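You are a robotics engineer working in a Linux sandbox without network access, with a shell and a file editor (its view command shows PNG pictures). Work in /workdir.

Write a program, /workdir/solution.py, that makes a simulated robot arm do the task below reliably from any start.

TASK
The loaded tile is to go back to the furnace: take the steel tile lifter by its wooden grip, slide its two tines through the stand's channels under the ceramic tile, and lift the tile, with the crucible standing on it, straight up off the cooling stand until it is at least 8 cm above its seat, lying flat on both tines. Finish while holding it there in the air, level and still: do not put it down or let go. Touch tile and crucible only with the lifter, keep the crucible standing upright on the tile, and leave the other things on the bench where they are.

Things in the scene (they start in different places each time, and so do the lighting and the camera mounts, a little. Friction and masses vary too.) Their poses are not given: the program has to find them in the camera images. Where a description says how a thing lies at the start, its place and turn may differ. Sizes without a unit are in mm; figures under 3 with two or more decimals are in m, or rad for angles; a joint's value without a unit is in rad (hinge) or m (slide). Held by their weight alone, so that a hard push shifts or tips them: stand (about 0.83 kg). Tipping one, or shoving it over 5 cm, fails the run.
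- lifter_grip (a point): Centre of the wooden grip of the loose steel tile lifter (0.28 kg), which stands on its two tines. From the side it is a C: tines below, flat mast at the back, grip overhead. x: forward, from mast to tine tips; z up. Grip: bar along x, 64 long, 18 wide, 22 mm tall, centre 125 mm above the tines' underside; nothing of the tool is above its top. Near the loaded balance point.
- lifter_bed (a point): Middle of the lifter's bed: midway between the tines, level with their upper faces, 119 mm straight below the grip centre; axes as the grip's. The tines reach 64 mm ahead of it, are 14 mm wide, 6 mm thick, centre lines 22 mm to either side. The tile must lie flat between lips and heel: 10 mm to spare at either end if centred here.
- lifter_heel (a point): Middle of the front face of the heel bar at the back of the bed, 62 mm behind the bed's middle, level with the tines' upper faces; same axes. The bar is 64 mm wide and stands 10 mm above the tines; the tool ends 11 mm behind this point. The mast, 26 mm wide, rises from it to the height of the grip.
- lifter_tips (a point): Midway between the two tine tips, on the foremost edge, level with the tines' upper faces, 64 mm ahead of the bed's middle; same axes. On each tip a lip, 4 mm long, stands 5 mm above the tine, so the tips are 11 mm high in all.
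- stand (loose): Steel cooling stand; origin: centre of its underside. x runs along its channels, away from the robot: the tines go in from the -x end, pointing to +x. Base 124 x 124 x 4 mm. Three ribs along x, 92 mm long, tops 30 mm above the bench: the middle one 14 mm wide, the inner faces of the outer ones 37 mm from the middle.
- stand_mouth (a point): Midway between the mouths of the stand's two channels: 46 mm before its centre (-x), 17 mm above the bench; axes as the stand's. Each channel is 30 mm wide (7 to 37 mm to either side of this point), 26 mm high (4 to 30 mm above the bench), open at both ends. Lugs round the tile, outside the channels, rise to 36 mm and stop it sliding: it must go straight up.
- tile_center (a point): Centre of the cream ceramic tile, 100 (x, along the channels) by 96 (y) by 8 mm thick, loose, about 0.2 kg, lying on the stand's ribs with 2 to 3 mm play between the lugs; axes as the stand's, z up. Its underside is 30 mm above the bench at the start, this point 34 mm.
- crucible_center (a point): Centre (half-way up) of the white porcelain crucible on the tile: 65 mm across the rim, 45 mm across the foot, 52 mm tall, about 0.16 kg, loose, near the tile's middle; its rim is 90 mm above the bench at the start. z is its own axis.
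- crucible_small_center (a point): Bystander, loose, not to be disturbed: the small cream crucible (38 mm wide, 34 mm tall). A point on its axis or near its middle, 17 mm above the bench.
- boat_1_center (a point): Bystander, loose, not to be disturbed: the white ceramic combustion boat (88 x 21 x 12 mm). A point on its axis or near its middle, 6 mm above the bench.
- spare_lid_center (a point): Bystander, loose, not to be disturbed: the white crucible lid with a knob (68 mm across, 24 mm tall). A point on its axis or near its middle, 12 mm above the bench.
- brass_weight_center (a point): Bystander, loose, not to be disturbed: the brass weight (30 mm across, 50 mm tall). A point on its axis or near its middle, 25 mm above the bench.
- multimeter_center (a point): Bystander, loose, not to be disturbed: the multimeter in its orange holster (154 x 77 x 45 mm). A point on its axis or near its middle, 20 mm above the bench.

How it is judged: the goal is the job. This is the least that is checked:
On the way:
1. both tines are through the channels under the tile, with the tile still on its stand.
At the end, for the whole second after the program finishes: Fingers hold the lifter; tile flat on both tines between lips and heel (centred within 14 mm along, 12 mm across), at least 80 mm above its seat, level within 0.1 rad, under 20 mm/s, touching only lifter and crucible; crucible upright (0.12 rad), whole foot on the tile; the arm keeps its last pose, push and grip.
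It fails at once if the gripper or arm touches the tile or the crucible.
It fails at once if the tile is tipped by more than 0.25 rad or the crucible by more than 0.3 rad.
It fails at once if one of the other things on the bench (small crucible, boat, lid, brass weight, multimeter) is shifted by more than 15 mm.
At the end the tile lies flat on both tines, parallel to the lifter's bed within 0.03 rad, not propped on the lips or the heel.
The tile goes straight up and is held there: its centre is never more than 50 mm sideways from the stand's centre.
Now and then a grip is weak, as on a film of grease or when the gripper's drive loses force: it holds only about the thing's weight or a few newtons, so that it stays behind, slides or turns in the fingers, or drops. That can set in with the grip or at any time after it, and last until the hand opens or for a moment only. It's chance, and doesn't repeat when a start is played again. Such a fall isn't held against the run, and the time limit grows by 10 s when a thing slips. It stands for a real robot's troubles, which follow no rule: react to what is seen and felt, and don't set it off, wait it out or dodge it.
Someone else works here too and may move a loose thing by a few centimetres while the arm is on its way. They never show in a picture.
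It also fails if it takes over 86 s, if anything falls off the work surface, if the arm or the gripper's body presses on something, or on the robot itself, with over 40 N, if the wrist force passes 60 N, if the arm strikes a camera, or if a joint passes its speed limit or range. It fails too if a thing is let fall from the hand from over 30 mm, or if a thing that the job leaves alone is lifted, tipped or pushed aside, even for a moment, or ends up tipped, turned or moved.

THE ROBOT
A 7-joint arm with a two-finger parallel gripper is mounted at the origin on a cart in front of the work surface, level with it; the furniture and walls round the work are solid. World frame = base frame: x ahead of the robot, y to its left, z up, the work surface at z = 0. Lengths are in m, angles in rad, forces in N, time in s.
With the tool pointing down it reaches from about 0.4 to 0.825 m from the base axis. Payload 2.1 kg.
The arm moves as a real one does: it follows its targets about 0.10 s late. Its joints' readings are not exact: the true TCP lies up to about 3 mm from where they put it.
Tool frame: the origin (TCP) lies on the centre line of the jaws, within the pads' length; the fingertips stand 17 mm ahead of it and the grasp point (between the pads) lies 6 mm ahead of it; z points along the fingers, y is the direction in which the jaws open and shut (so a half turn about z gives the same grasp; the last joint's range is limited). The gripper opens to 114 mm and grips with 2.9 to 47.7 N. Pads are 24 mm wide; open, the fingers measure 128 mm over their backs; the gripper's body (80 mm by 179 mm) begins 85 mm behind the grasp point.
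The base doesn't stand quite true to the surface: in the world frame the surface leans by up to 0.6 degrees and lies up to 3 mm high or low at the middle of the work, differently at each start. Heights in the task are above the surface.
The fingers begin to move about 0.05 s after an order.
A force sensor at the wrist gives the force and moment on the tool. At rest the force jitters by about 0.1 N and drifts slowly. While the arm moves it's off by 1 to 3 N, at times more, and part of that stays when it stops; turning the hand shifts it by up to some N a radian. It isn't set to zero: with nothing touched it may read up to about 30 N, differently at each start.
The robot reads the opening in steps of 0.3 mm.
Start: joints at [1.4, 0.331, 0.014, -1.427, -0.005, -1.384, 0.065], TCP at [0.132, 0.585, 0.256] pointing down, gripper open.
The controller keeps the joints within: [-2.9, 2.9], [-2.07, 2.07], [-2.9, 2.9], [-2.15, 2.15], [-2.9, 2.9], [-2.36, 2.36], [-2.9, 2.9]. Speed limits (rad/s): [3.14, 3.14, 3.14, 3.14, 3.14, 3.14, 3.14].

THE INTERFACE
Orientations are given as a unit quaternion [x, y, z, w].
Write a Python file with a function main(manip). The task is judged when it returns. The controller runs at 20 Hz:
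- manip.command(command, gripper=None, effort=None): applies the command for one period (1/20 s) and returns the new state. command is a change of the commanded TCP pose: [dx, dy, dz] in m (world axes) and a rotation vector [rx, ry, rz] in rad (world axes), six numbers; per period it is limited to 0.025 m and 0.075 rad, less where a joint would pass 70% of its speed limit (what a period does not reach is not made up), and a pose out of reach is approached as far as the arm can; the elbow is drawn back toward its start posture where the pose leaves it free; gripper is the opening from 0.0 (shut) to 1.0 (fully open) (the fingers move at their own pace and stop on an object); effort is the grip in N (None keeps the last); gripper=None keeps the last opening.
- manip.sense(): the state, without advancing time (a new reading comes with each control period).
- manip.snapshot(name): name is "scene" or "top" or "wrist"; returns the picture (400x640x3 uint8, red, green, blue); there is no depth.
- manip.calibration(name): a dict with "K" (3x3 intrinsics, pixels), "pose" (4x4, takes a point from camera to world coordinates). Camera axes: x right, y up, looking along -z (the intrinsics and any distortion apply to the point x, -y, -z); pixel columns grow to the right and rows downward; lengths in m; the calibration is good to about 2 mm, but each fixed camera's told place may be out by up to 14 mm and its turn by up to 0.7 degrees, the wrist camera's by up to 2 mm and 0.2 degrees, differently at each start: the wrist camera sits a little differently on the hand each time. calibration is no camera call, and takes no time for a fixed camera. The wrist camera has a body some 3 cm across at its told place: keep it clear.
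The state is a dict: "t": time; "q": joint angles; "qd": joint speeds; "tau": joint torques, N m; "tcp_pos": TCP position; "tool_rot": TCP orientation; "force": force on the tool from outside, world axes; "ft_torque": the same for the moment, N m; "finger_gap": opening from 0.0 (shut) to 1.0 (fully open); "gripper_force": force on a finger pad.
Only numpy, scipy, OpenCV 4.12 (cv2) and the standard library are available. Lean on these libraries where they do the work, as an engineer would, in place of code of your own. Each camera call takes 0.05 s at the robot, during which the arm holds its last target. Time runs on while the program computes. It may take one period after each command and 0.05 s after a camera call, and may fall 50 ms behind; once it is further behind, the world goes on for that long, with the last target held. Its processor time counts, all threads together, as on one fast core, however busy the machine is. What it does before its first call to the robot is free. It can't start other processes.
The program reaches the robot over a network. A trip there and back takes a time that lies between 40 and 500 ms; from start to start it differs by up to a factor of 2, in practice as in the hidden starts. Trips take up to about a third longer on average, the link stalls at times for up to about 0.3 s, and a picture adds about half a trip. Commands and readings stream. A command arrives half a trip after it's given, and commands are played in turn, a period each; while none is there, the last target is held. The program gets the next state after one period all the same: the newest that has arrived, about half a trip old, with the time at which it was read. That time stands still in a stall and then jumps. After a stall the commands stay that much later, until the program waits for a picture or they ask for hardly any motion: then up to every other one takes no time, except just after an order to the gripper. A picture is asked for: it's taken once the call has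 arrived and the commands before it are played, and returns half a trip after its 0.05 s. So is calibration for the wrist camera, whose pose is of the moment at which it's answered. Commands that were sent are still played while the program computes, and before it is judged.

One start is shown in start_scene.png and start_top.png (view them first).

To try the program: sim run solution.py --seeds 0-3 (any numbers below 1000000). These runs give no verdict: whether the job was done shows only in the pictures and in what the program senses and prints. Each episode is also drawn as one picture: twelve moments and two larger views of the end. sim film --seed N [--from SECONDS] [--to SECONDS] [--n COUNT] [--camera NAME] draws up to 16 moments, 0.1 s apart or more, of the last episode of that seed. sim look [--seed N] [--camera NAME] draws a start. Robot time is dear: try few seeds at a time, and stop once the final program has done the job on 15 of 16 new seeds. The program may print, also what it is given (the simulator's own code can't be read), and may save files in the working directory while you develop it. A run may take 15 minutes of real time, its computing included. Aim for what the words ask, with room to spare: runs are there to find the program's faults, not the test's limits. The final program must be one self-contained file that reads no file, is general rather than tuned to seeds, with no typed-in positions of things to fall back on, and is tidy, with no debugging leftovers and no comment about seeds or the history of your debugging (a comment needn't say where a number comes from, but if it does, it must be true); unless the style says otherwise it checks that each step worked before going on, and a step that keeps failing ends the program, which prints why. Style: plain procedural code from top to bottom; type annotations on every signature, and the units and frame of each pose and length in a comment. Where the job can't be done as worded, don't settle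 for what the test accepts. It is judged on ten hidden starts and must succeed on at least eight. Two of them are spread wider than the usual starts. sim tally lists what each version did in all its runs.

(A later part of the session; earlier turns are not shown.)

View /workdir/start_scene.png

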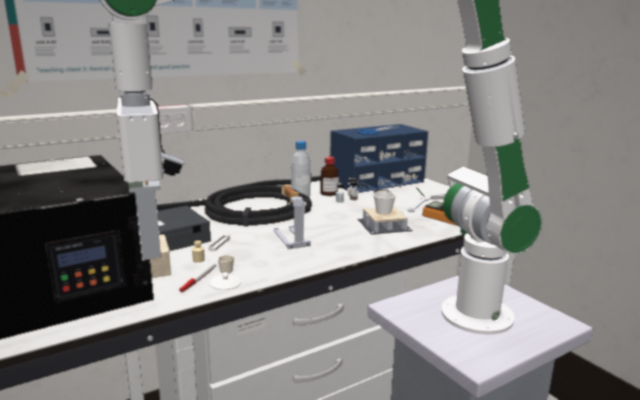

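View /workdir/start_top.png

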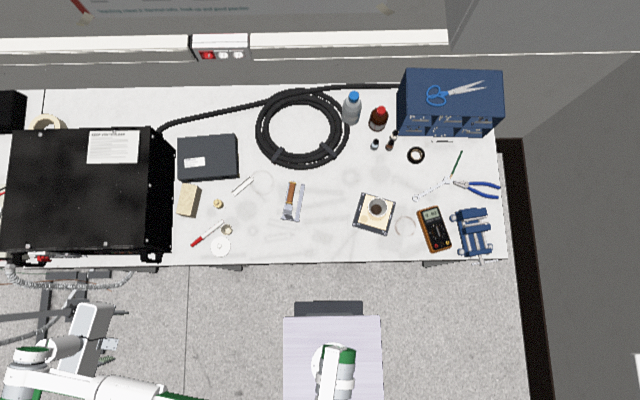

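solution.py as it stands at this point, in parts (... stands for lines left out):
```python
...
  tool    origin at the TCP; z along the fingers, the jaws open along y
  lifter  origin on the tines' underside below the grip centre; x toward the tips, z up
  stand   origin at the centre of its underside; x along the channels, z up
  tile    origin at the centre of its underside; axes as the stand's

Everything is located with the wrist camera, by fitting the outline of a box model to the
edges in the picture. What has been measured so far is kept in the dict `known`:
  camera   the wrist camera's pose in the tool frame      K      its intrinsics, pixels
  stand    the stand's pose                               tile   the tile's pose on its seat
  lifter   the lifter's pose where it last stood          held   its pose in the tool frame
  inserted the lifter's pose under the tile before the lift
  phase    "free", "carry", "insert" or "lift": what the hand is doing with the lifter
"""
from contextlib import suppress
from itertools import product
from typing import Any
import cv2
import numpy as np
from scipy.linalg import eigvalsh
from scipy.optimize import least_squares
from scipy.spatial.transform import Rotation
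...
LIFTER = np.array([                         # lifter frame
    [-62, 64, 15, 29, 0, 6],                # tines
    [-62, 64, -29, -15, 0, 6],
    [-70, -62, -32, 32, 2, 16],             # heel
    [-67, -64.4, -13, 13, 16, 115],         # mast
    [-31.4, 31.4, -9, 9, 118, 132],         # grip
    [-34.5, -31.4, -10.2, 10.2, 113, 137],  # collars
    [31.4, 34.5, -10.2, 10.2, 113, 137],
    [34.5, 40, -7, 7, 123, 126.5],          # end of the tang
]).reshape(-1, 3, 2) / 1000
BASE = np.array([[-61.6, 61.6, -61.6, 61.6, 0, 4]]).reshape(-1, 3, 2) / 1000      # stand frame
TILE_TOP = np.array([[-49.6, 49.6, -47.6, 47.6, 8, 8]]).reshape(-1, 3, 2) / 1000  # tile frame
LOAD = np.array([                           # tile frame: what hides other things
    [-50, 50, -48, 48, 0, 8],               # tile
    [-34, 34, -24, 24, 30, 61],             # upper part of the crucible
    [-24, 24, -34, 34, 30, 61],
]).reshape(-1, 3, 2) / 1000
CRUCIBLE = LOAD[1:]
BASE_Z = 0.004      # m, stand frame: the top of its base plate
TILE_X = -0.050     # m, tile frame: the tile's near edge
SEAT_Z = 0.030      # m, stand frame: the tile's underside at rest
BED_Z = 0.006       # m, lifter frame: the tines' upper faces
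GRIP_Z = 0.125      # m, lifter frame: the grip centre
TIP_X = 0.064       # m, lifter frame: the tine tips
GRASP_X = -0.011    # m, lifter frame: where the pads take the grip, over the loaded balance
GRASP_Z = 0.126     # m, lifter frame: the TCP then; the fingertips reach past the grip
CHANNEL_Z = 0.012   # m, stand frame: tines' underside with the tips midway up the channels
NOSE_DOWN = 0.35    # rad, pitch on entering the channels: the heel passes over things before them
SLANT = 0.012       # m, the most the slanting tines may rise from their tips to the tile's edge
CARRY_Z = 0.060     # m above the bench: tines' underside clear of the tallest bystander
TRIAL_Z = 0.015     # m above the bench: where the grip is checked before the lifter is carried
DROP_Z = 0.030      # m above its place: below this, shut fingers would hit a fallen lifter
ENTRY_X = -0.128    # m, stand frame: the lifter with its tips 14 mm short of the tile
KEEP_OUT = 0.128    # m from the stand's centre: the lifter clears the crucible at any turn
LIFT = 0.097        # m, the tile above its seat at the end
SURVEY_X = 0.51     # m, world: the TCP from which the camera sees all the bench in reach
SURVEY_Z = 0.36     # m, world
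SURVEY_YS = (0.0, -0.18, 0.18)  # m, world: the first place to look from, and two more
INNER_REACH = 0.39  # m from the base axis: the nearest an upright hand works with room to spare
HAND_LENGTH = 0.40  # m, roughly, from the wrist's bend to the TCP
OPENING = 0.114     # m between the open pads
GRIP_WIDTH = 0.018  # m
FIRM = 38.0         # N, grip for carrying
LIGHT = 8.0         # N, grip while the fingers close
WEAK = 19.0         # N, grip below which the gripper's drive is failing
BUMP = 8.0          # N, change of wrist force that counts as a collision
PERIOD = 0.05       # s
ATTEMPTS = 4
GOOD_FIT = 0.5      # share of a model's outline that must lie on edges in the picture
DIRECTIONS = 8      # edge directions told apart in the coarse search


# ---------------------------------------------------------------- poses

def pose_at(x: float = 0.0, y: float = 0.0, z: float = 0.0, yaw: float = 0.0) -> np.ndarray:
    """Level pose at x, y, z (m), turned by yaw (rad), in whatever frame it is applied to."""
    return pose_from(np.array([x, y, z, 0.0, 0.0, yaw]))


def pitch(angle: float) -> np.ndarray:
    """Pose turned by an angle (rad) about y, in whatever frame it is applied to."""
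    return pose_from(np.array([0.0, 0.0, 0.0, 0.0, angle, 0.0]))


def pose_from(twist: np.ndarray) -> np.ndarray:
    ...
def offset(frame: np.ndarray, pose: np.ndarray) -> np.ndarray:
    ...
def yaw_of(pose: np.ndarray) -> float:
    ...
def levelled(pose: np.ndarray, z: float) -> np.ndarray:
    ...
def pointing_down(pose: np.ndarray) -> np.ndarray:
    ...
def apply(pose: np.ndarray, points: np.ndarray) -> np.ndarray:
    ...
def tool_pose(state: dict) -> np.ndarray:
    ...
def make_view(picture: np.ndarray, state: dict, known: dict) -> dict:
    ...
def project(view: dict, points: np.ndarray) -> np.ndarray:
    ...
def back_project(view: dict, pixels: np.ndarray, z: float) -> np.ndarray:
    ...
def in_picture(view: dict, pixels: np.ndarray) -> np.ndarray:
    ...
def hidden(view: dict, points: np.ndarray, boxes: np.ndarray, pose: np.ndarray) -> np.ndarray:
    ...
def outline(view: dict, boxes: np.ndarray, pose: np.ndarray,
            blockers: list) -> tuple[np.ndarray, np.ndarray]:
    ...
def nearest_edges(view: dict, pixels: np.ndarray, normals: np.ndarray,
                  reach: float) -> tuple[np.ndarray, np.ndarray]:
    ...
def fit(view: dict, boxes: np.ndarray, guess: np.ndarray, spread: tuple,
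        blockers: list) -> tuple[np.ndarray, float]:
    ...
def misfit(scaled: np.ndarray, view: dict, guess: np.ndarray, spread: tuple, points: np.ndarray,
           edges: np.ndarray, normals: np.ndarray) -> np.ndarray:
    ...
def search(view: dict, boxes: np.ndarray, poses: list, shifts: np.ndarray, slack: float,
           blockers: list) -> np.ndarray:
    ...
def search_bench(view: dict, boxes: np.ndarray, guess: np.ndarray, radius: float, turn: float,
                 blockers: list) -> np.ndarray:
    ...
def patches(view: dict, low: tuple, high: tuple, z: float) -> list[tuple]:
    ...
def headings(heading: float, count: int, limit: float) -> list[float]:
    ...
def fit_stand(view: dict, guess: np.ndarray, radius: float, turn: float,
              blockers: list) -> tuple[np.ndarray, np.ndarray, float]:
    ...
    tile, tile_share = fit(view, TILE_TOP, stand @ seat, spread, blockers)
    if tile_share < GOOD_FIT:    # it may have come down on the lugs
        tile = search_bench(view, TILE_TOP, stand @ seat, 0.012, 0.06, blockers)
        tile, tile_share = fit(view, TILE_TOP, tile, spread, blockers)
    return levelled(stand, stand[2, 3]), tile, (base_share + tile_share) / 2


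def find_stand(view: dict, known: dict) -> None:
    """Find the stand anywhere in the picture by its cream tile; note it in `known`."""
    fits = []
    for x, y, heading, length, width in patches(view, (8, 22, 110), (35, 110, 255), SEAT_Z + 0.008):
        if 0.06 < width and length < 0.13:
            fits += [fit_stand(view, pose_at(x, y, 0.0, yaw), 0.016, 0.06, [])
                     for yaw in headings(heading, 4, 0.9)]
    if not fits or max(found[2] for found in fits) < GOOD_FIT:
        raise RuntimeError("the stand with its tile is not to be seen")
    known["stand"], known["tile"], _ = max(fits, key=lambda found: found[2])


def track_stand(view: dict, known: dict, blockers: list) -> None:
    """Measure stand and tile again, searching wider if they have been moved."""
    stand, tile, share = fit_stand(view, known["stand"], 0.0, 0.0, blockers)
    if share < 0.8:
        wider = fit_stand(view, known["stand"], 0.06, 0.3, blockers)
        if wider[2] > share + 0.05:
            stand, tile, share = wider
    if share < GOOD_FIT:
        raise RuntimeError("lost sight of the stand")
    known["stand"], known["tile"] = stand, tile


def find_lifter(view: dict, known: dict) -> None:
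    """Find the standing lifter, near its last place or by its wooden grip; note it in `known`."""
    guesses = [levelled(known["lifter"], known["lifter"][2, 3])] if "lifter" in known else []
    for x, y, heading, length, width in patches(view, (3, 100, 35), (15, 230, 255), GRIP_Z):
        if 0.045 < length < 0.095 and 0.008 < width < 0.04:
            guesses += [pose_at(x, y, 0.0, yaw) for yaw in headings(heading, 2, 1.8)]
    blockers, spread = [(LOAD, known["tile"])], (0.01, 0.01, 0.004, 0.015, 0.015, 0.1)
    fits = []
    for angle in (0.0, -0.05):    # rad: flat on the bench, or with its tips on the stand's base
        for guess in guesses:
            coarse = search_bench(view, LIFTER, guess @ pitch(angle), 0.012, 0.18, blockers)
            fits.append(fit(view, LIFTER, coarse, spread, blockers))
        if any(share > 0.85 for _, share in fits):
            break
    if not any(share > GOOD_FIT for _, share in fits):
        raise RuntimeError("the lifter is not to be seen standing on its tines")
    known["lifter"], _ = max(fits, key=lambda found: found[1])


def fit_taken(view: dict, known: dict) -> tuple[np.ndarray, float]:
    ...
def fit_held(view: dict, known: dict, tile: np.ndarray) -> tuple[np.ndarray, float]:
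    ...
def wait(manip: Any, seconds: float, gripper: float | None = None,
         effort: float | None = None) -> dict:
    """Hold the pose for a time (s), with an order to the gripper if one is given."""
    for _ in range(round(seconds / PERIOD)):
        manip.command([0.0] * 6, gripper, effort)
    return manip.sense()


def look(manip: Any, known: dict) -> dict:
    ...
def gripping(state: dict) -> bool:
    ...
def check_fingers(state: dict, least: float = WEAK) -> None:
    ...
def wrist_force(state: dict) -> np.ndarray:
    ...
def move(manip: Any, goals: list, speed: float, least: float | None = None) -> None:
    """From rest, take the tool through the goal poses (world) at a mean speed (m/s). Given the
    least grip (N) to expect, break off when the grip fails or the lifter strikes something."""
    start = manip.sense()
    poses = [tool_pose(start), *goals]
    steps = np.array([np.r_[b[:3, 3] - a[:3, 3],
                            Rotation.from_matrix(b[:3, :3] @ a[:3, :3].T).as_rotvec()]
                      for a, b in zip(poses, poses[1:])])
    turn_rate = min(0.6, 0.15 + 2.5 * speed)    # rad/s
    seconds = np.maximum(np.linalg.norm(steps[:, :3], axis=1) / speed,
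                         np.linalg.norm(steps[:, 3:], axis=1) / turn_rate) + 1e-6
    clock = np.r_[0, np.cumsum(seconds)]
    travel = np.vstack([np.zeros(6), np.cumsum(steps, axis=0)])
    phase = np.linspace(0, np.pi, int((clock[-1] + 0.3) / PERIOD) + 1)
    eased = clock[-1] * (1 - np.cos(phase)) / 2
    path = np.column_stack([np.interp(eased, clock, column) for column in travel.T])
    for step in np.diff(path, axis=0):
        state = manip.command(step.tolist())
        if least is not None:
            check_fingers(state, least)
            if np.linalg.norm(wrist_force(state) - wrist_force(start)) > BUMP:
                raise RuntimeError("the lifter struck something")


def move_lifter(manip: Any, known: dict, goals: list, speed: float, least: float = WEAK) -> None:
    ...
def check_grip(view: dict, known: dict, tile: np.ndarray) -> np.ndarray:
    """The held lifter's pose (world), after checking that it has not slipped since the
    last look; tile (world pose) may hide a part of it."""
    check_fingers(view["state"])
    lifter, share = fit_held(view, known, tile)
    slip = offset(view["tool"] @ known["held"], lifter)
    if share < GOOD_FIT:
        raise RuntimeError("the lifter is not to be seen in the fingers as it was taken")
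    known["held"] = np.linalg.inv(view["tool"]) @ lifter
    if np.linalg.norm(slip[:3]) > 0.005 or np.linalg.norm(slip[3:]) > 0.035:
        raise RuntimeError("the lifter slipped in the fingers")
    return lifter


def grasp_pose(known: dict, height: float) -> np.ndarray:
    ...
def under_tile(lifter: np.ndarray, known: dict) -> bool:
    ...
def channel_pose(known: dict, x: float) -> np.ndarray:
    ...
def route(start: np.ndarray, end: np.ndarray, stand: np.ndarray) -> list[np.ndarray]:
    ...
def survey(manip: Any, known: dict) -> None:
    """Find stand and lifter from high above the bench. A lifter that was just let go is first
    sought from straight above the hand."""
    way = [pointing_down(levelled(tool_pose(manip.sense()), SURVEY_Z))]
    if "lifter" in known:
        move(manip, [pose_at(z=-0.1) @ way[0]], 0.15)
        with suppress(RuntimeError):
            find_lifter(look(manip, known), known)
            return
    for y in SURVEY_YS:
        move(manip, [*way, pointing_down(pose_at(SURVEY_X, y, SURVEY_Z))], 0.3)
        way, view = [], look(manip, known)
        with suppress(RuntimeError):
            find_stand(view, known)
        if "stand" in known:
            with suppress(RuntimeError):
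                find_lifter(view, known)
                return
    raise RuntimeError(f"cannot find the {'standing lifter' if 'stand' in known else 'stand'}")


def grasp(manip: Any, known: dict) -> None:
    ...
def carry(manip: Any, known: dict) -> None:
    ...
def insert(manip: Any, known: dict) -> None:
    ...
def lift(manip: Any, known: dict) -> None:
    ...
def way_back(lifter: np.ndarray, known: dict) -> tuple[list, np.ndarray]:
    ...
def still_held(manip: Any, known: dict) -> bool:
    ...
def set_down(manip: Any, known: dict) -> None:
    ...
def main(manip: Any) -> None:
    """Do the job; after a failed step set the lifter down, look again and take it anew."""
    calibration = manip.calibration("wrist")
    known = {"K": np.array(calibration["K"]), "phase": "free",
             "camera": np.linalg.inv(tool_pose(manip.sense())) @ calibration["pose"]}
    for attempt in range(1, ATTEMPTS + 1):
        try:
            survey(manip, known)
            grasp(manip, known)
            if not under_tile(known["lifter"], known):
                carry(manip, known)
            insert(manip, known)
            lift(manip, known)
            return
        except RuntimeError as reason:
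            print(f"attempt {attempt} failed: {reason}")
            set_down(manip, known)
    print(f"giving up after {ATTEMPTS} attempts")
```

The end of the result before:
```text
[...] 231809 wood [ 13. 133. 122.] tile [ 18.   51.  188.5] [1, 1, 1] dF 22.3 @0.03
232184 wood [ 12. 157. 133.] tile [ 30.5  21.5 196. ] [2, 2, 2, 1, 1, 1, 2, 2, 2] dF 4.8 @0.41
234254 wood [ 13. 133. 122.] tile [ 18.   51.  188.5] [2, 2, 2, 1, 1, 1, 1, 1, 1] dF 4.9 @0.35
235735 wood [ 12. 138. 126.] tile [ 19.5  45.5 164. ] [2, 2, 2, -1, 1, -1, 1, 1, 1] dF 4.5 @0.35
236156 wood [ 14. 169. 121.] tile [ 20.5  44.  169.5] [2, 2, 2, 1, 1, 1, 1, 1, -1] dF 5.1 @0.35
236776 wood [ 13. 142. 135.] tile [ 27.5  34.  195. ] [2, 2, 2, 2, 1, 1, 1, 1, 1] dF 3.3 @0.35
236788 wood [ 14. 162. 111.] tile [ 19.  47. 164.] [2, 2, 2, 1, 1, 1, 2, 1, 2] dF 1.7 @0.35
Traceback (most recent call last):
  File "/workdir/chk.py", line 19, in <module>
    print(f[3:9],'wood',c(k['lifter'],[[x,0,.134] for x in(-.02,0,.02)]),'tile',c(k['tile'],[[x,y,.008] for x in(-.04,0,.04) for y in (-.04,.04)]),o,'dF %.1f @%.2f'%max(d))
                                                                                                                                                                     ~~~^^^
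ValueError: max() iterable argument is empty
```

```bash
cd /workdir; cat > ed.py <<'E'
s=open('solution.py').read()
def R(a,b):
    global s
    assert s.count(a)==1,a
    s=s.replace(a,b)
def F(a,b,t):
    global s
    i=s.index(a); j=s.index(b,i); s=s[:i]+t+s[j:]
R('''BUMP = 8.0          # N, change of wrist force that counts as a collision
''','''BUMP = 10.0         # N, change of wrist force that counts as a collision
TURN_DRIFT = 12.0   # N/rad, what turning the hand may add to that change
''')
R('''DIRECTIONS = 8      # edge directions told apart in the coarse search
''','''DIRECTIONS = 8      # edge directions told apart in the coarse search

# Colours that suggest where to fit a model: lowest and highest HSV, with the bench at V = 160,
# and the height (m above the bench) at which the colour shows.
STAND_COLOURS = (((8, 30, 110), (35, 110, 255), 0.038),     # tile
                 ((8, 13, 150), (45, 110, 255), 0.038),     # tile, pale in strong light
                 ((0, 0, 30), (180, 70, 105), 0.004))       # dark base
GRIP_COLOURS = (((3, 100, 35), (15, 240, 255), 0.125),      # wood
                ((0, 70, 35), (21, 255, 255), 0.125))       # wood and brass
''')
R('''    for step in np.diff(path, axis=0):''','''    for step, done in zip(np.diff(path, axis=0), path[1:]):''')
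R('''            if np.linalg.norm(wrist_force(state) - wrist_force(start)) > BUMP:''','''            change = np.linalg.norm(wrist_force(state) - wrist_force(start))   # N
            if change > BUMP + TURN_DRIFT * np.linalg.norm(done[3:]):''')
R('''effort: float | None = None) -> dict:''','''effort: float | None = None) -> None:''')
R('''gripper, effort)
    return manip.sense()''','''gripper, effort)''')
F('def find_stand','def track_stand','''def find_stand(view: dict, known: dict) -> None:
    """Find the stand anywhere in the picture by its tile or its base; note it in `known`."""
    fits = []
    for colour in STAND_COLOURS:
        for x, y, heading, length, width in patches(view, *colour):
            if 0.06 < width and length < 0.15:
                fits += [fit_stand(view, pose_at(x, y, 0.0, yaw), 0.02, 0.06, [])
                         for yaw in headings(heading, 4, 0.9)]
        if any(found[2] > 0.85 for found in fits):
            break
    if not any(found[2] > 0.65 for found in fits):
        raise RuntimeError("the stand with its tile is not to be seen")
    known["stand"], known["tile"], _ = max(fits, key=lambda found: found[2])
    known["located"] = True


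''')
R('''        raise RuntimeError("lost sight of the stand")''','''        known["located"] = False
        raise RuntimeError("lost sight of the stand")''')
R('''    for x, y, heading, length, width in patches(view, (3, 100, 35), (15, 230, 255), GRIP_Z):
        if 0.045 < length < 0.095 and 0.008 < width < 0.04:
            guesses += [pose_at(x, y, 0.0, yaw) for yaw in headings(heading, 2, 1.8)]
''','''    for colour in GRIP_COLOURS:
        for x, y, heading, length, width in patches(view, *colour):
            if 0.045 < length < 0.1 and 0.008 < width < 0.045:
                guesses += [pose_at(x, y, 0.0, yaw) for yaw in headings(heading, 2, 1.8)]
''')
R('''    if "lifter" in known:
        move(''','''    if "lifter" in known and known["located"]:
        move(''')
R('''        if "stand" in known:
            with''','''        if known["located"]:
            with''')
R('''{'standing lifter' if 'stand' in known else 'stand'}''','''{'standing lifter' if known['located'] else 'stand'}''')
R('"phase": "free",','"phase": "free", "located": False,')
F('  camera   the wrist','"""','''  K         the wrist camera's intrinsics, pixels
  camera    its pose in the tool frame
  stand     the stand's pose
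  tile      the tile's pose on its seat
  located   whether those two can be trusted
  lifter    the lifter's pose where it last stood
  held      its pose in the tool frame
  inserted  its pose under the tile before the lift
  phase     "free", "carry", "insert" or "lift": what the hand is doing with the lifter
''')
open('solution.py','w').write(s)
E
python3 ed.py; cat > chk2.py <<'E'
import pickle,glob,numpy as np,solution as S,time
SC,GC=S.STAND_COLOURS,S.GRIP_COLOURS
for f in sorted(glob.glob('d/r*.pkl')):
    e=pickle.load(open(f,'rb'))[0]; k=dict(e['known']); v=S.make_view(e['pic'],e['state'],k); S.STAND_COLOURS,S.GRIP_COLOURS=SC,GC
    t=time.process_time(); S.find_stand(v,k); S.find_lifter(v,k); t=time.process_time()-t; o=[]
    for name,C,fn,key in (('STAND_COLOURS',SC,S.find_stand,'stand'),('GRIP_COLOURS',GC,S.find_lifter,'lifter')):
        for c in C:
            setattr(S,name,(c,)); k2={'tile':k['tile']}
            try: fn(v,k2); o.append(int(1000*np.linalg.norm(S.offset(k[key],k2[key])*[1,1,1,.1,.1,.1])))
            except RuntimeError: o.append('x')
    print(f[3:9],o,round(t,2))
E
OMP_NUM_THREADS=1 python3 chk2.py
```

```text
225509 [0, 0, 'x', 0, 0] 0.21
228095 [0, 0, 0, 0, 0] 0.12
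228371 [0, 0, 397, 0, 0] 0.12
228712 ['x', 0, 0, 4, 0] 0.26
230884 [0, 0, 0, 1, 0] 0.13
231244 ['x', 0, 'x', 5, 0] 0.14
231809 [0, 0, 1, 0, 0] 0.13
232184 ['x', 0, 'x', 0, 0] 0.14
234254 [0, 0, 1, 0, 0] 0.13
235735 [0, 0, 461, 0, 0] 0.13
236156 [0, 0, 'x', 0, 0] 0.13
236776 [0, 0, 'x', 0, 0] 0.21
236788 [0, 0, 0, 0, 0] 0.13
238161 ['x', 0, 0, 0, 0] 0.14
239206 [0, 0, 0, 0, 0] 0.22
239700 [0, 0, 0, 0, 0] 0.13
241169 [0, 0, 0, 0, 0] 0.22
241594 [0, 0, 'x', 0, 0] 0.13
242401 [0, 0, 'x', 3, 0] 0.22
242655 [0, 0, 0, 0, 0] 0.13
243995 [0, 0, 0, 0, 0] 0.21
244444 [0, 0, 'x', 0, 'x'] 0.35
```

```bash
cd /workdir; python3 - <<'E'
s=open('solution.py').read()
s=s.replace("((0, 0, 30), (180, 70, 105), 0.004))       # dark base","((0, 0, 182), (180, 110, 255), 0.038))     # tile, bleached but brighter than bench")
s=s.replace("by its tile or its base;","by its tile;").replace("found[2] > 0.65","found[2] > 0.75")
open('solution.py','w').write(s)
E
awk 'length>100{print FILENAME": "FNR}' solution.py; OMP_NUM_THREADS=1 python3 chk2.py | tr '\n' ';'; echo; sim run solution.py --seeds 2000-2007
```

```text
225509 [0, 0, 'x', 0, 0] 0.23;228095 [0, 0, 'x', 0, 0] 0.14;228371 [0, 0, 'x', 0, 0] 0.14;228712 ['x', 0, 0, 4, 0] 0.26;230884 [0, 0, 'x', 1, 0] 0.13;231244 ['x', 0, 0, 5, 0] 0.13;231809 [0, 0, 0, 0, 0] 0.14;232184 ['x', 0, 0, 0, 0] 0.15;234254 [0, 0, 0, 0, 0] 0.14;235735 [0, 0, 'x', 0, 0] 0.13;236156 [0, 0, 'x', 0, 0] 0.13;236776 [0, 0, 0, 0, 0] 0.21;236788 [0, 0, 'x', 0, 0] 0.13;238161 ['x', 0, 0, 0, 0] 0.13;239206 [0, 0, 0, 0, 0] 0.21;239700 [0, 0, 0, 0, 0] 0.12;241169 [0, 0, 0, 0, 0] 0.21;241594 [0, 0, 'x', 0, 0] 0.13;242401 [0, 0, 0, 3, 0] 0.22;242655 [0, 0, 'x', 0, 0] 0.13;243995 [0, 0, 0, 0, 0] 0.22;244444 [0, 0, 0, 0, 'x'] 0.35;
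seed 2000: ran (30.23 s, 1.29 s of it while the program computed)
  peaks (forces smoothed over 0.04 s; joint_speed as a share of its limit): {'wrist_N': 6.82, 'joint_speed': 0.21}; upsets: ['lifter was moved 18 mm at 6.9 s']
  printed:
    holding the tile 97 mm above its seat
seed 2001: ran (28.71 s, 1.26 s of it while the program computed)
  peaks (forces smoothed over 0.04 s; joint_speed as a share of its limit): {'wrist_N': 6.55, 'joint_speed': 0.2}
  printed:
    holding the tile 97 mm above its seat
seed 2002: ran (26.22 s, 1.12 s of it while the program computed)
  peaks (forces smoothed over 0.04 s; joint_speed as a share of its limit): {'wrist_N': 6.8, 'joint_speed': 0.21}
  printed:
    holding the tile 97 mm above its seat
seed 2003: ran (28.54 s, 1.38 s of it while the program computed)
  peaks (forces smoothed over 0.04 s; joint_speed as a share of its limit): {'wrist_N': 6.0, 'joint_speed': 0.2}
  printed:
    holding the tile 97 mm above its seat
seed 2004: ran (39.21 s, 1.88 s of it while the program computed)
  peaks (forces smoothed over 0.04 s; joint_speed as a share of its limit): {'wrist_N': 7.02, 'joint_speed': 0.21}; upsets: ['lifter was moved 35 mm at 5.9 s']
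  printed:
    attempt 1 failed: the gripper lost its force
    holding the tile 97 mm above its seat
seed 2005: ran (29.1 s, 1.72 s of it while the program computed)
  peaks (forces smoothed over 0.04 s; joint_speed as a share of its limit): {'wrist_N': 7.11, 'joint_speed': 0.21}; upsets: ['lifter was moved 27 mm at 5.4 s']
  printed:
    holding the tile 97 mm above its seat
seed 2006: ran (28.55 s, 1.53 s of it while the program computed)
  peaks (forces smoothed over 0.04 s; joint_speed as a share of its limit): {'wrist_N': 7.1, 'joint_speed': 0.21}; upsets: ['lifter was moved 24 mm at 4.9 s']
  printed:
    holding the tile 97 mm above its seat
seed 2007: ran (39.58 s, 2.66 s of it while the program computed)
  peaks (forces smoothed over 0.04 s; joint_speed as a share of its limit): {'wrist_N': 6.87, 'joint_speed': 0.22}; upsets: ['lifter was moved 34 mm at 5.0 s']
  printed:
    attempt 1 failed: the lifter slipped in the fingers
    holding the tile 96 mm above its seat
seed 2000 drawn, picture: /workdir/pics/film_33_2000.png
seed 2001 drawn, picture: /workdir/pics/film_33_2001.png
seed 2002 drawn, picture: /workdir/pics/film_33_2002.png
seed 2003 drawn, picture: /workdir/pics/film_33_2003.png
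seed 2004 drawn, picture: /workdir/pics/film_33_2004.png
seed 2005 drawn, picture: /workdir/pics/film_33_2005.png
seed 2006 drawn, picture: /workdir/pics/film_33_2006.png
seed 2007 drawn, picture: /workdir/pics/film_33_2007.png
8 run
```

```bash
cd /workdir; cat > ends.py <<'E'
import sys,cv2,numpy as np
o=[]
for f in sys.argv[1:]:
    I=cv2.imread(f); a=I[675:,100:500]; first=cv2.resize(I[70:200,40:240],(346,225)); last=cv2.resize(I[520:650,940:1140],(346,225))
    o.append(np.hstack([a,np.vstack([first,last])]))
cv2.imwrite('m.png',np.vstack([np.hstack(o[i:i+2]) for i in range(0,len(o),2)]))
E
python3 ends.py pics/film_33_200?.png
```

View /workdir/m.png

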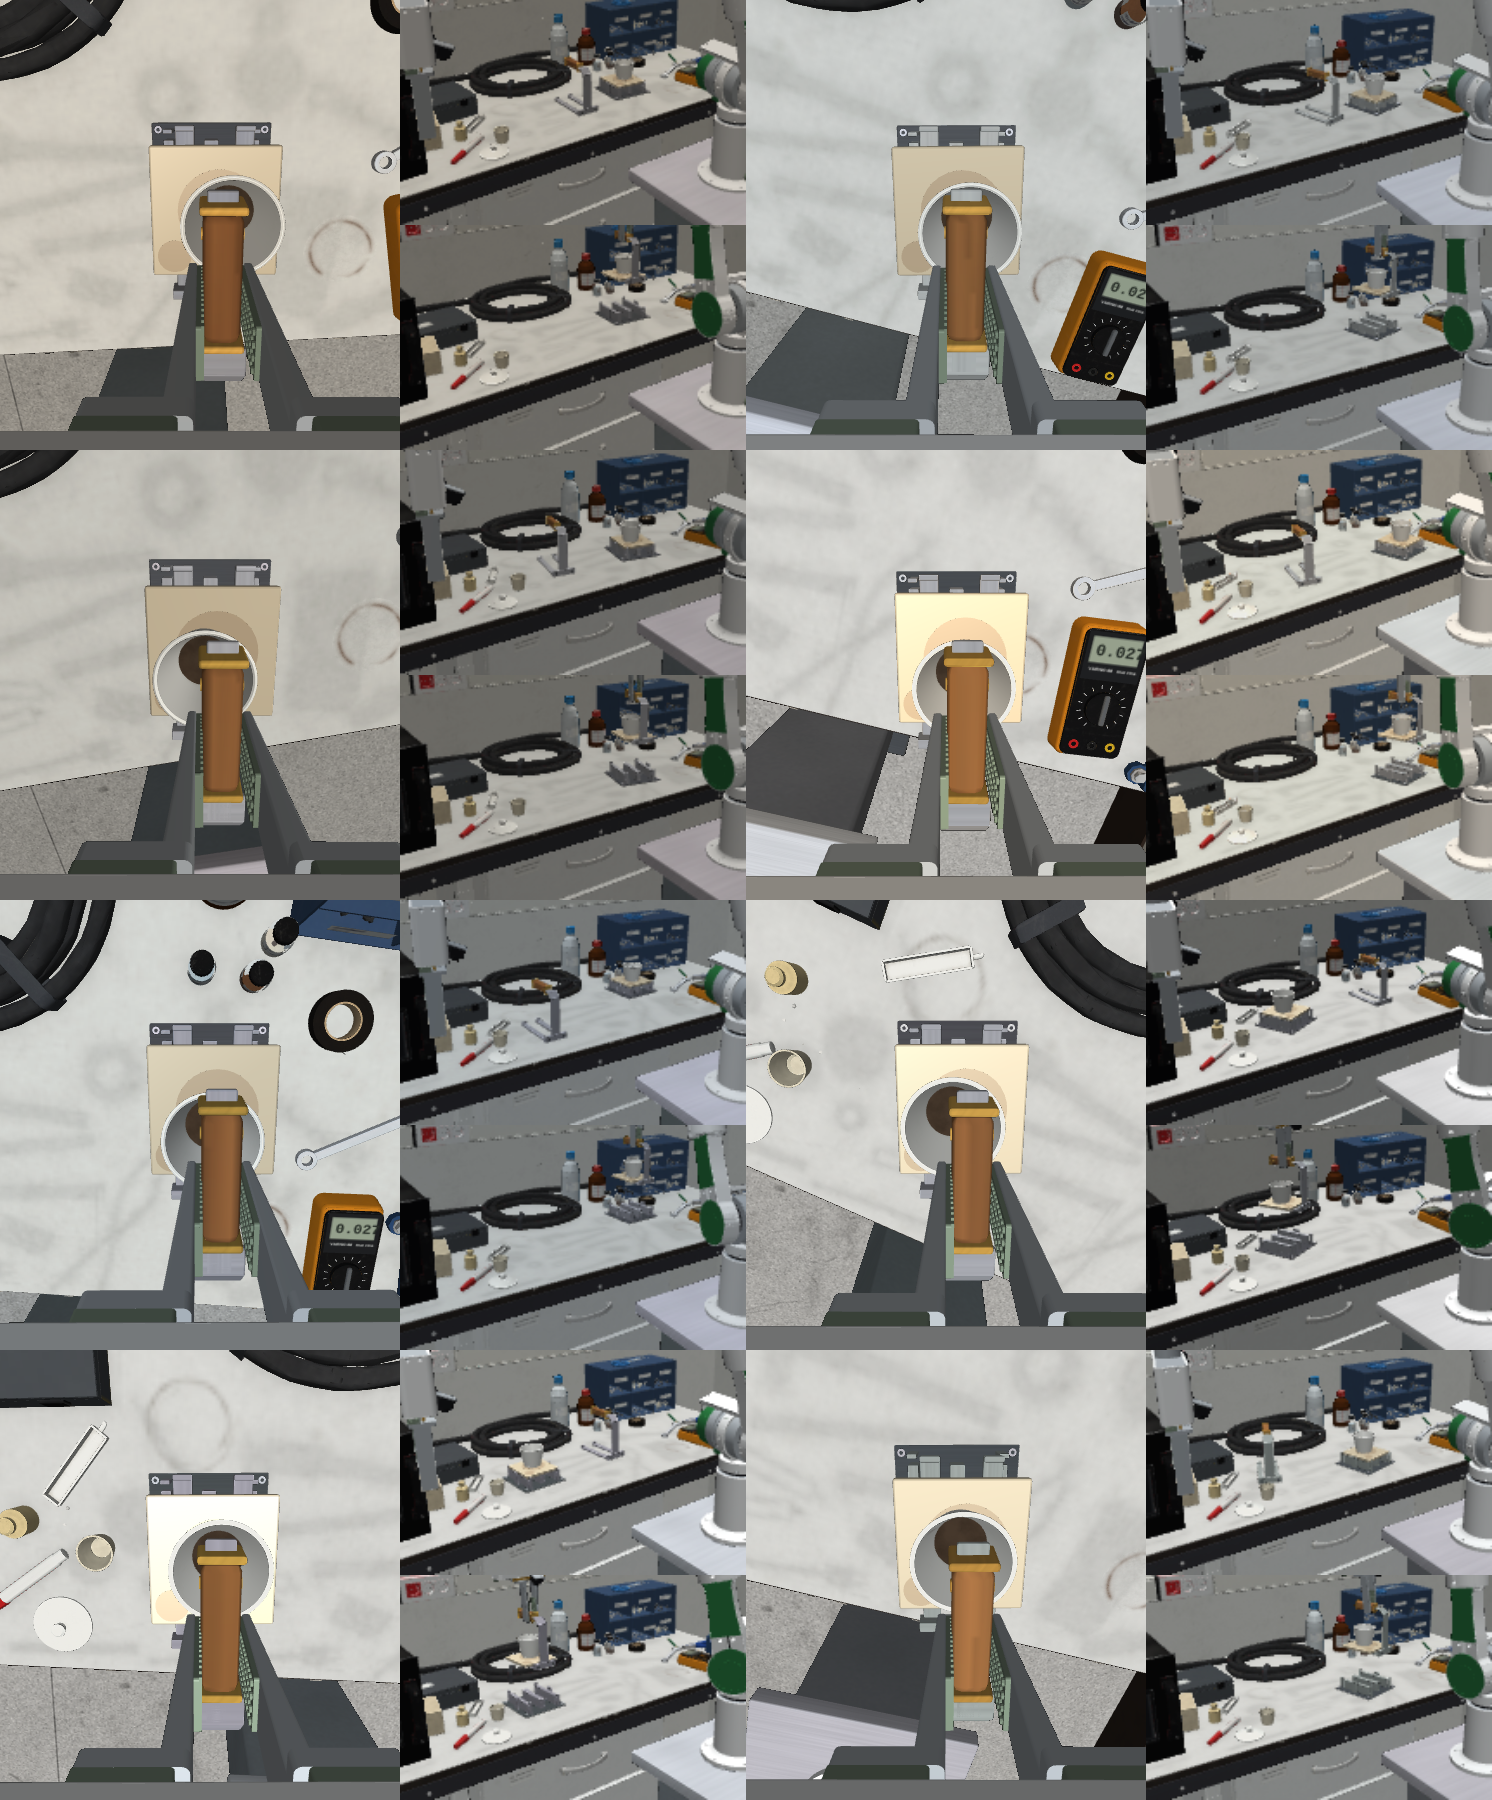

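```bash
cd /workdir; sim run solution.py --seeds 2008-2015 | tee out.txt | grep -v drawn; python3 ends.py $(grep drawn out.txt | awk '{print $NF}')
```

View /workdir/m.png

```text
seed 2008: ran (95.81 s, 5.58 s of it while the program computed)
  peaks (forces smoothed over 0.04 s; joint_speed as a share of its limit): {'wrist_N': 4.56, 'joint_speed': 0.22}
  printed:
    attempt 1 failed: lost sight of the stand
    attempt 2 failed: the lifter slipped in the fingers
    attempt 3 failed: lost sight of the stand
    attempt 4 failed: lost sight of the stand
    giving up after 4 attempts
seed 2009: ran (28.44 s, 1.36 s of it while the program computed)
  peaks (forces smoothed over 0.04 s; joint_speed as a share of its limit): {'wrist_N': 6.99, 'joint_speed': 0.25}; upsets: ['lifter was moved 31 mm at 5.6 s']
  printed:
    holding the tile 97 mm above its seat
seed 2010: ran (26.98 s, 1.85 s of it while the program computed)
  peaks (forces smoothed over 0.04 s; joint_speed as a share of its limit): {'wrist_N': 6.18, 'joint_speed': 0.27}
  printed:
    holding the tile 97 mm above its seat
seed 2011: ran (28.16 s, 2.17 s of it while the program computed)
  peaks (forces smoothed over 0.04 s; joint_speed as a share of its limit): {'wrist_N': 6.86, 'joint_speed': 0.22}; upsets: ['lifter was moved 30 mm at 5.4 s']
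  printed:
    holding the tile 97 mm above its seat
seed 2012: ran (26.41 s, 1.56 s of it while the program computed)
  peaks (forces smoothed over 0.04 s; joint_speed as a share of its limit): {'wrist_N': 5.75, 'joint_speed': 0.21}
  printed:
    holding the tile 97 mm above its seat
seed 2013: ran (28.01 s, 1.6 s of it while the program computed)
  peaks (forces smoothed over 0.04 s; joint_speed as a share of its limit): {'wrist_N': 6.09, 'joint_speed': 0.22}; upsets: ['lifter was moved 24 mm at 5.0 s']
  printed:
    holding the tile 97 mm above its seat
seed 2014: ran (29.09 s, 1.9 s of it while the program computed)
  peaks (forces smoothed over 0.04 s; joint_speed as a share of its limit): {'wrist_N': 6.58, 'joint_speed': 0.22}; upsets: ['lifter was moved 28 mm at 5.1 s']
  printed:
    holding the tile 97 mm above its seat
seed 2015: ran (28.84 s, 1.33 s of it while the program computed)
  peaks (forces smoothed over 0.04 s; joint_speed as a share of its limit): {'wrist_N': 6.81, 'joint_speed': 0.21}; upsets: ['lifter was moved 31 mm at 5.1 s']
  printed:
    holding the tile 97 mm above its seat
8 run
```

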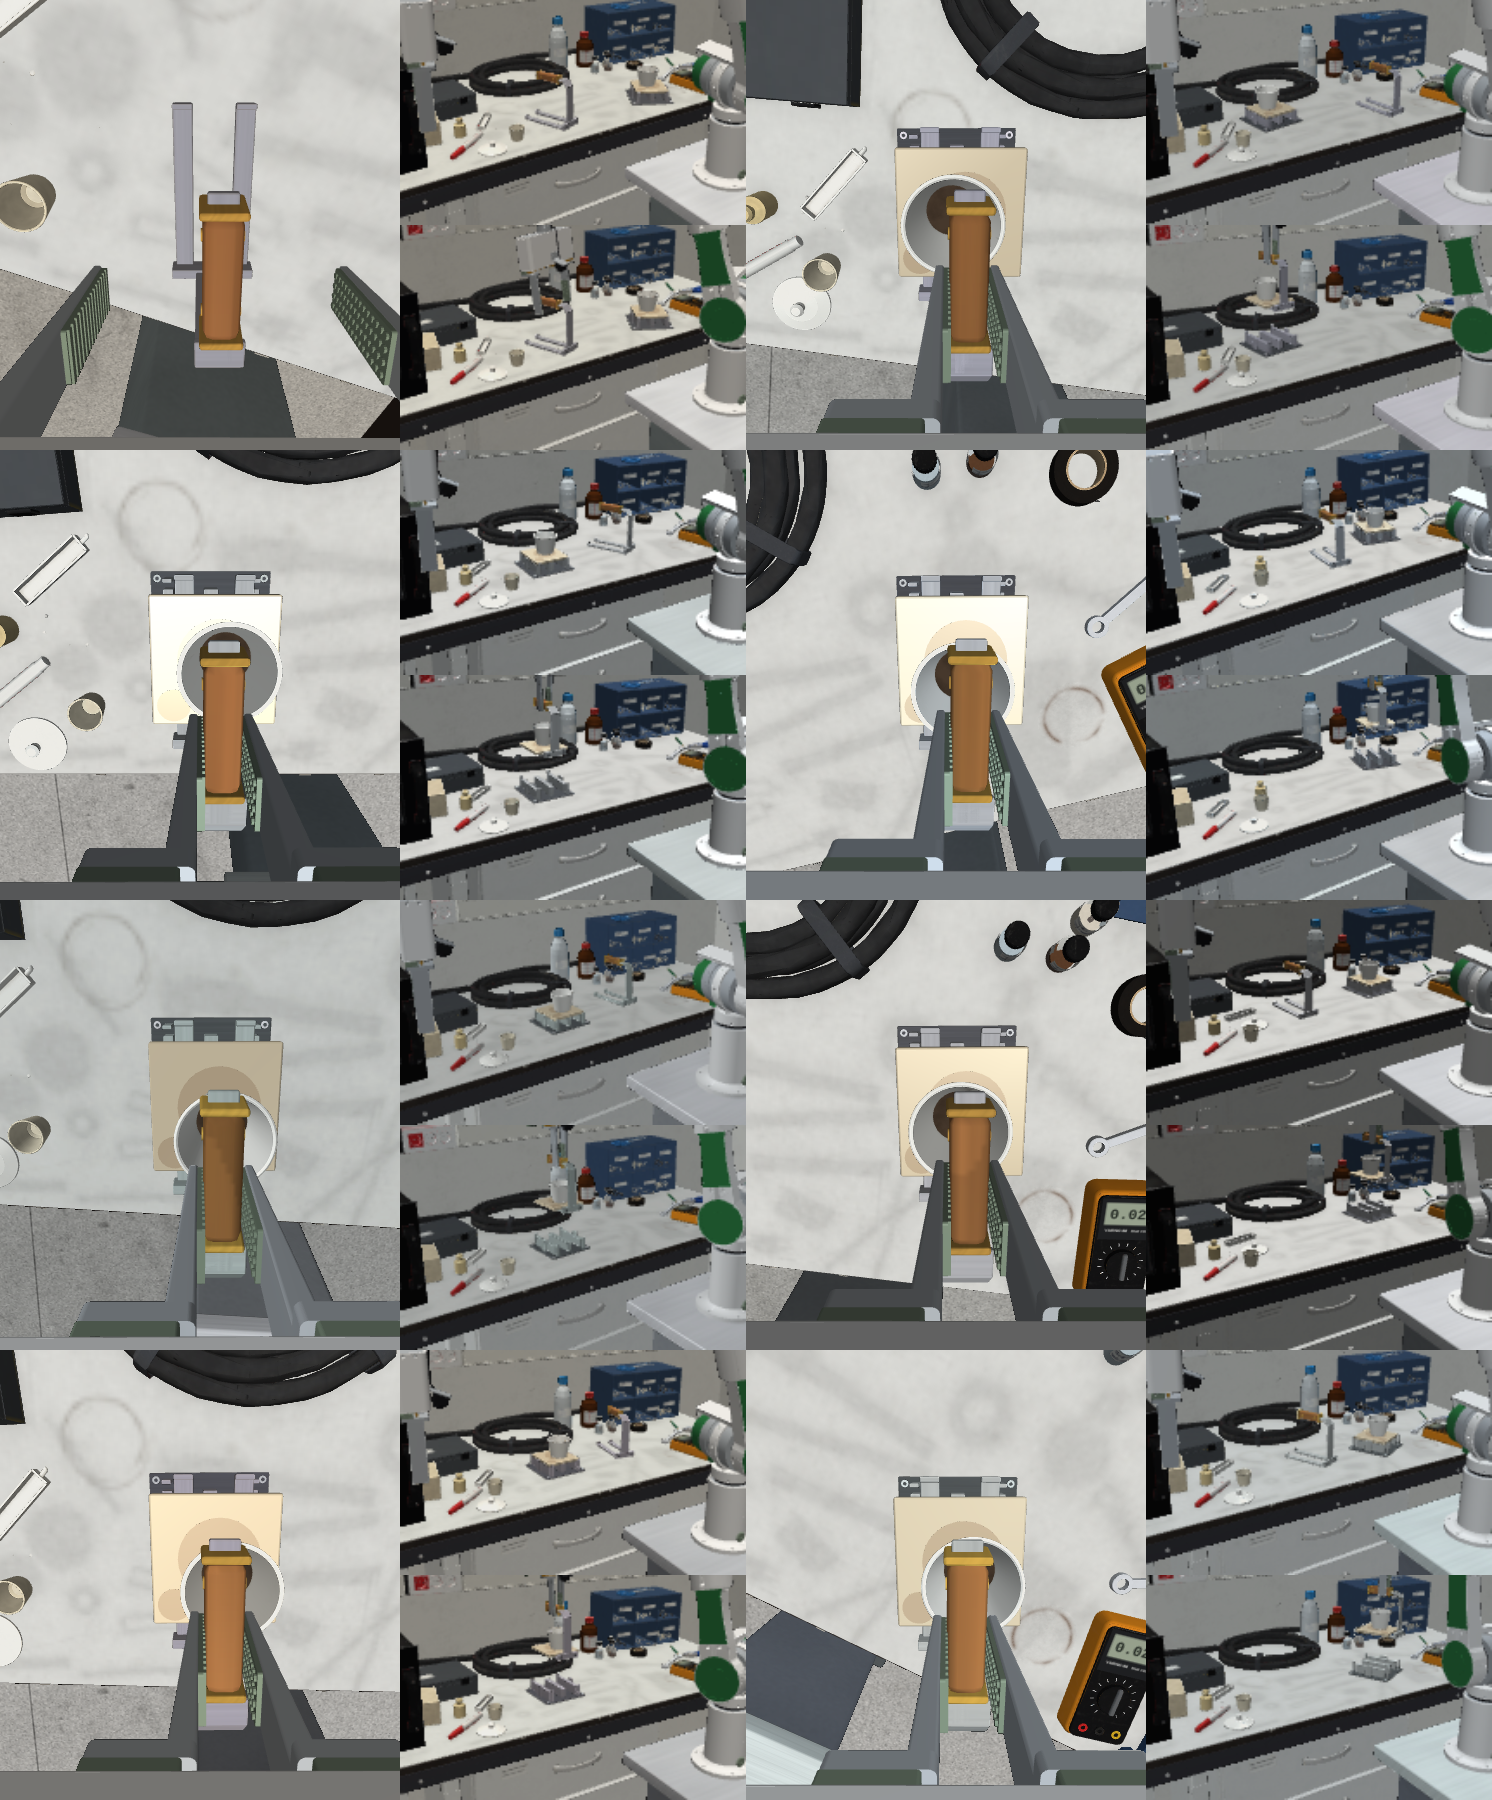

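```bash
cd /workdir; cp solution.py validated.py; sim film --seed 2008 --from 12 --to 23 --n 12 --camera wrist
```

```text
picture: /workdir/pics/part_3_2008.png
```

View /workdir/pics/part_3_2008.png

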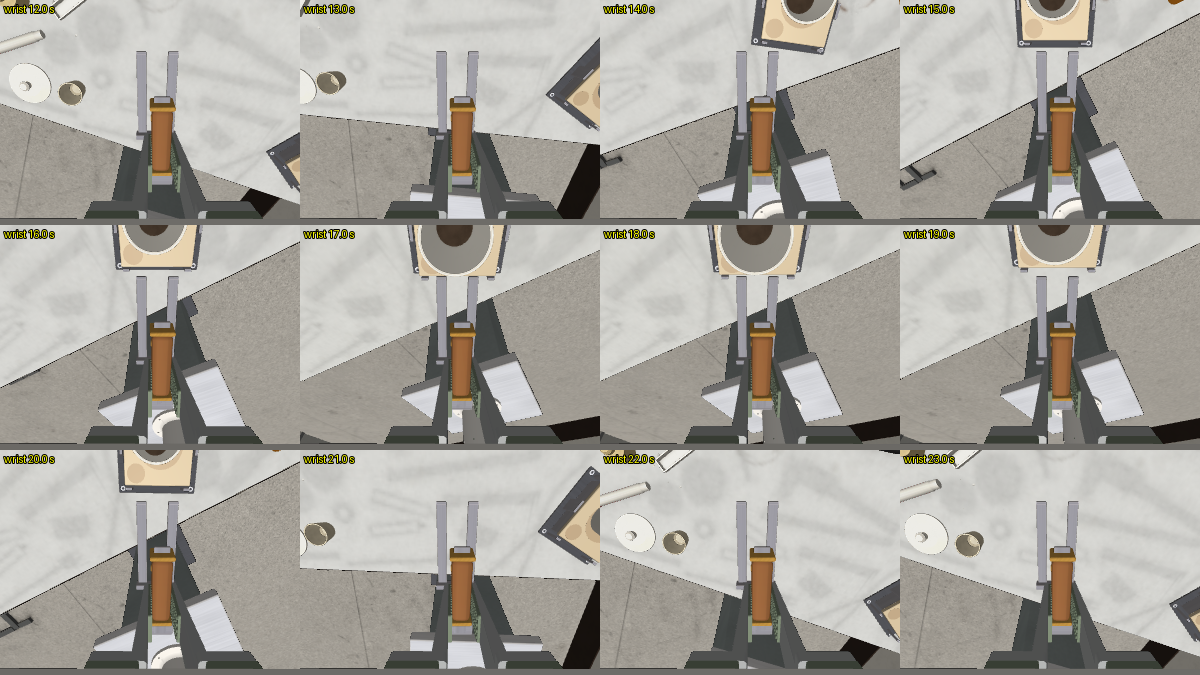

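```bash
cd /workdir; python3 - <<'E'
s=open('solution.py').read()
a='''    if share < GOOD_FIT:
        known["located"] = False
'''
b='''    if share < GOOD_FIT:
        # Seen from far ahead the tile hides the base: it is enough that the tile has not moved.
        tile, share = fit(view, TILE_TOP, known["tile"], (0.003, 0.003, 0.001, 1e-4, 1e-4, 0.02),
                          [*blockers, (CRUCIBLE, known["tile"])])
        if share > GOOD_FIT and np.linalg.norm(offset(known["tile"], tile)[:2]) < 0.004:
            return
        known["located"] = False
'''
assert s.count(a)==1
open('solution.py','w').write(s.replace(a,b))
E
diff validated.py solution.py; sim run solution.py --seeds 2008 | tee out.txt; cp $(grep drawn out.txt | awk '{print $NF}') m.png; sim tally | tail -8
```

View /workdir/m.png

```text
369a370,374
>         # Seen from far ahead the tile hides the base: it is enough that the tile has not moved.
>         tile, share = fit(view, TILE_TOP, known["tile"], (0.003, 0.003, 0.001, 1e-4, 1e-4, 0.02),
>                           [*blockers, (CRUCIBLE, known["tile"])])
>         if share > GOOD_FIT and np.linalg.norm(offset(known["tile"], tile)[:2]) < 0.004:
>             return
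seed 2008: ran (35.17 s, 2.32 s of it while the program computed)
  peaks (forces smoothed over 0.04 s; joint_speed as a share of its limit): {'wrist_N': 7.11, 'joint_speed': 0.22}
  printed:
    attempt 1 failed: the gripper lost its force
    holding the tile 97 mm above its seat
seed 2008 drawn, picture: /workdir/pics/film_42_2008.png
1 run
version 11, dev.py: 1 runs, on seeds 6; peak wrist force 16 N, highest fall 7 mm, largest shift of a thing to be left alone 0 mm
version 12, dev.py: 1 runs, on seeds 7; peak wrist force 7 N, highest fall 66 mm, largest shift of a thing to be left alone 0 mm
version 13, dev.py: 1 runs, on seeds 6; peak wrist force 50 N, highest fall 19 mm, largest shift of a thing to be left alone 0 mm
version 14, dev.py: 3 runs, on seeds 108,112,146; peak wrist force 16 N, highest fall 0 mm, largest shift of a thing to be left alone 0 mm
version 15, dev.py: 1 runs, on seeds 6; peak wrist force 7 N, highest fall 7 mm, largest shift of a thing to be left alone 0 mm
version 16, dev.py: 1 runs, on seeds 8; peak wrist force 7 N, highest fall 0 mm, largest shift of a thing to be left alone 0 mm
version 17, solution.py: 16 runs, on seeds 2000-2015; peak wrist force 7 N, highest fall 0 mm, largest shift of a thing to be left alone 0 mm
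version 18, solution.py as it stands: 1 runs, on seeds 2008; peak wrist force 7 N, highest fall 0 mm, largest shift of a thing to be left alone 0 mm
```

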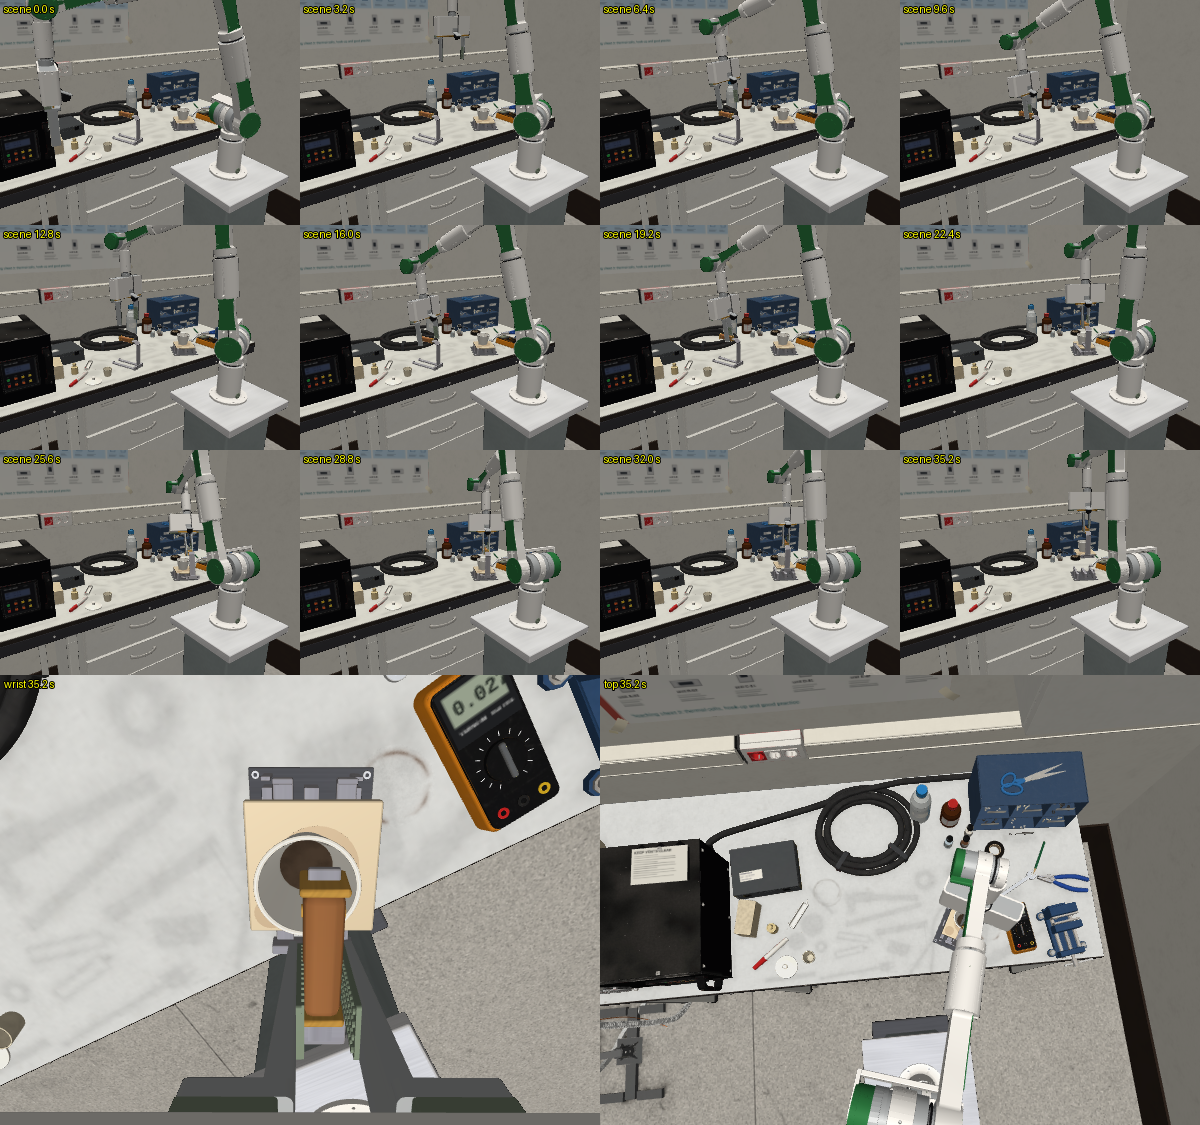

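```bash
cd /workdir; sim tally | head -12; rm -rf d __pycache__ *.tmpl *.txt *.sh m*.png ed.py dev.py p0.py p1.py off.py tri.py ba.py zoom.py show.py replay.py dump.py chk.py chk2.py ends.py validated.py; ls; awk 'length>100' solution.py; grep -ci seed solution.py
```

```text
versions 1-6: 12 runs
version 7, dev.py: 1 runs, on seeds 1; peak wrist force 8 N, highest fall 0 mm, largest shift of a thing to be left alone 0 mm
version 8, dev.py: 1 runs, on seeds 2; peak wrist force 6 N, highest fall 0 mm, largest shift of a thing to be left alone 0 mm
version 9, dev.py: 2 runs, on seeds 3-4; peak wrist force 6 N, highest fall 0 mm, largest shift of a thing to be left alone 0 mm
version 10, dev.py: 1 runs, on seeds 5; peak wrist force 3 N, highest fall 708 mm, largest shift of a thing to be left alone 0 mm
version 11, dev.py: 1 runs, on seeds 6; peak wrist force 16 N, highest fall 7 mm, largest shift of a thing to be left alone 0 mm
version 12, dev.py: 1 runs, on seeds 7; peak wrist force 7 N, highest fall 66 mm, largest shift of a thing to be left alone 0 mm
version 13, dev.py: 1 runs, on seeds 6; peak wrist force 50 N, highest fall 19 mm, largest shift of a thing to be left alone 0 mm
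version 14, dev.py: 3 runs, on seeds 108,112,146; peak wrist force 16 N, highest fall 0 mm, largest shift of a thing to be left alone 0 mm
version 15, dev.py: 1 runs, on seeds 6; peak wrist force 7 N, highest fall 7 mm, largest shift of a thing to be left alone 0 mm
version 16, dev.py: 1 runs, on seeds 8; peak wrist force 7 N, highest fall 0 mm, largest shift of a thing to be left alone 0 mm
version 17, solution.py: 16 runs, on seeds 2000-2015; peak wrist force 7 N, highest fall 0 mm, largest shift of a thing to be left alone 0 mm
pics
solution.py
start_scene.png
start_top.png
0
```

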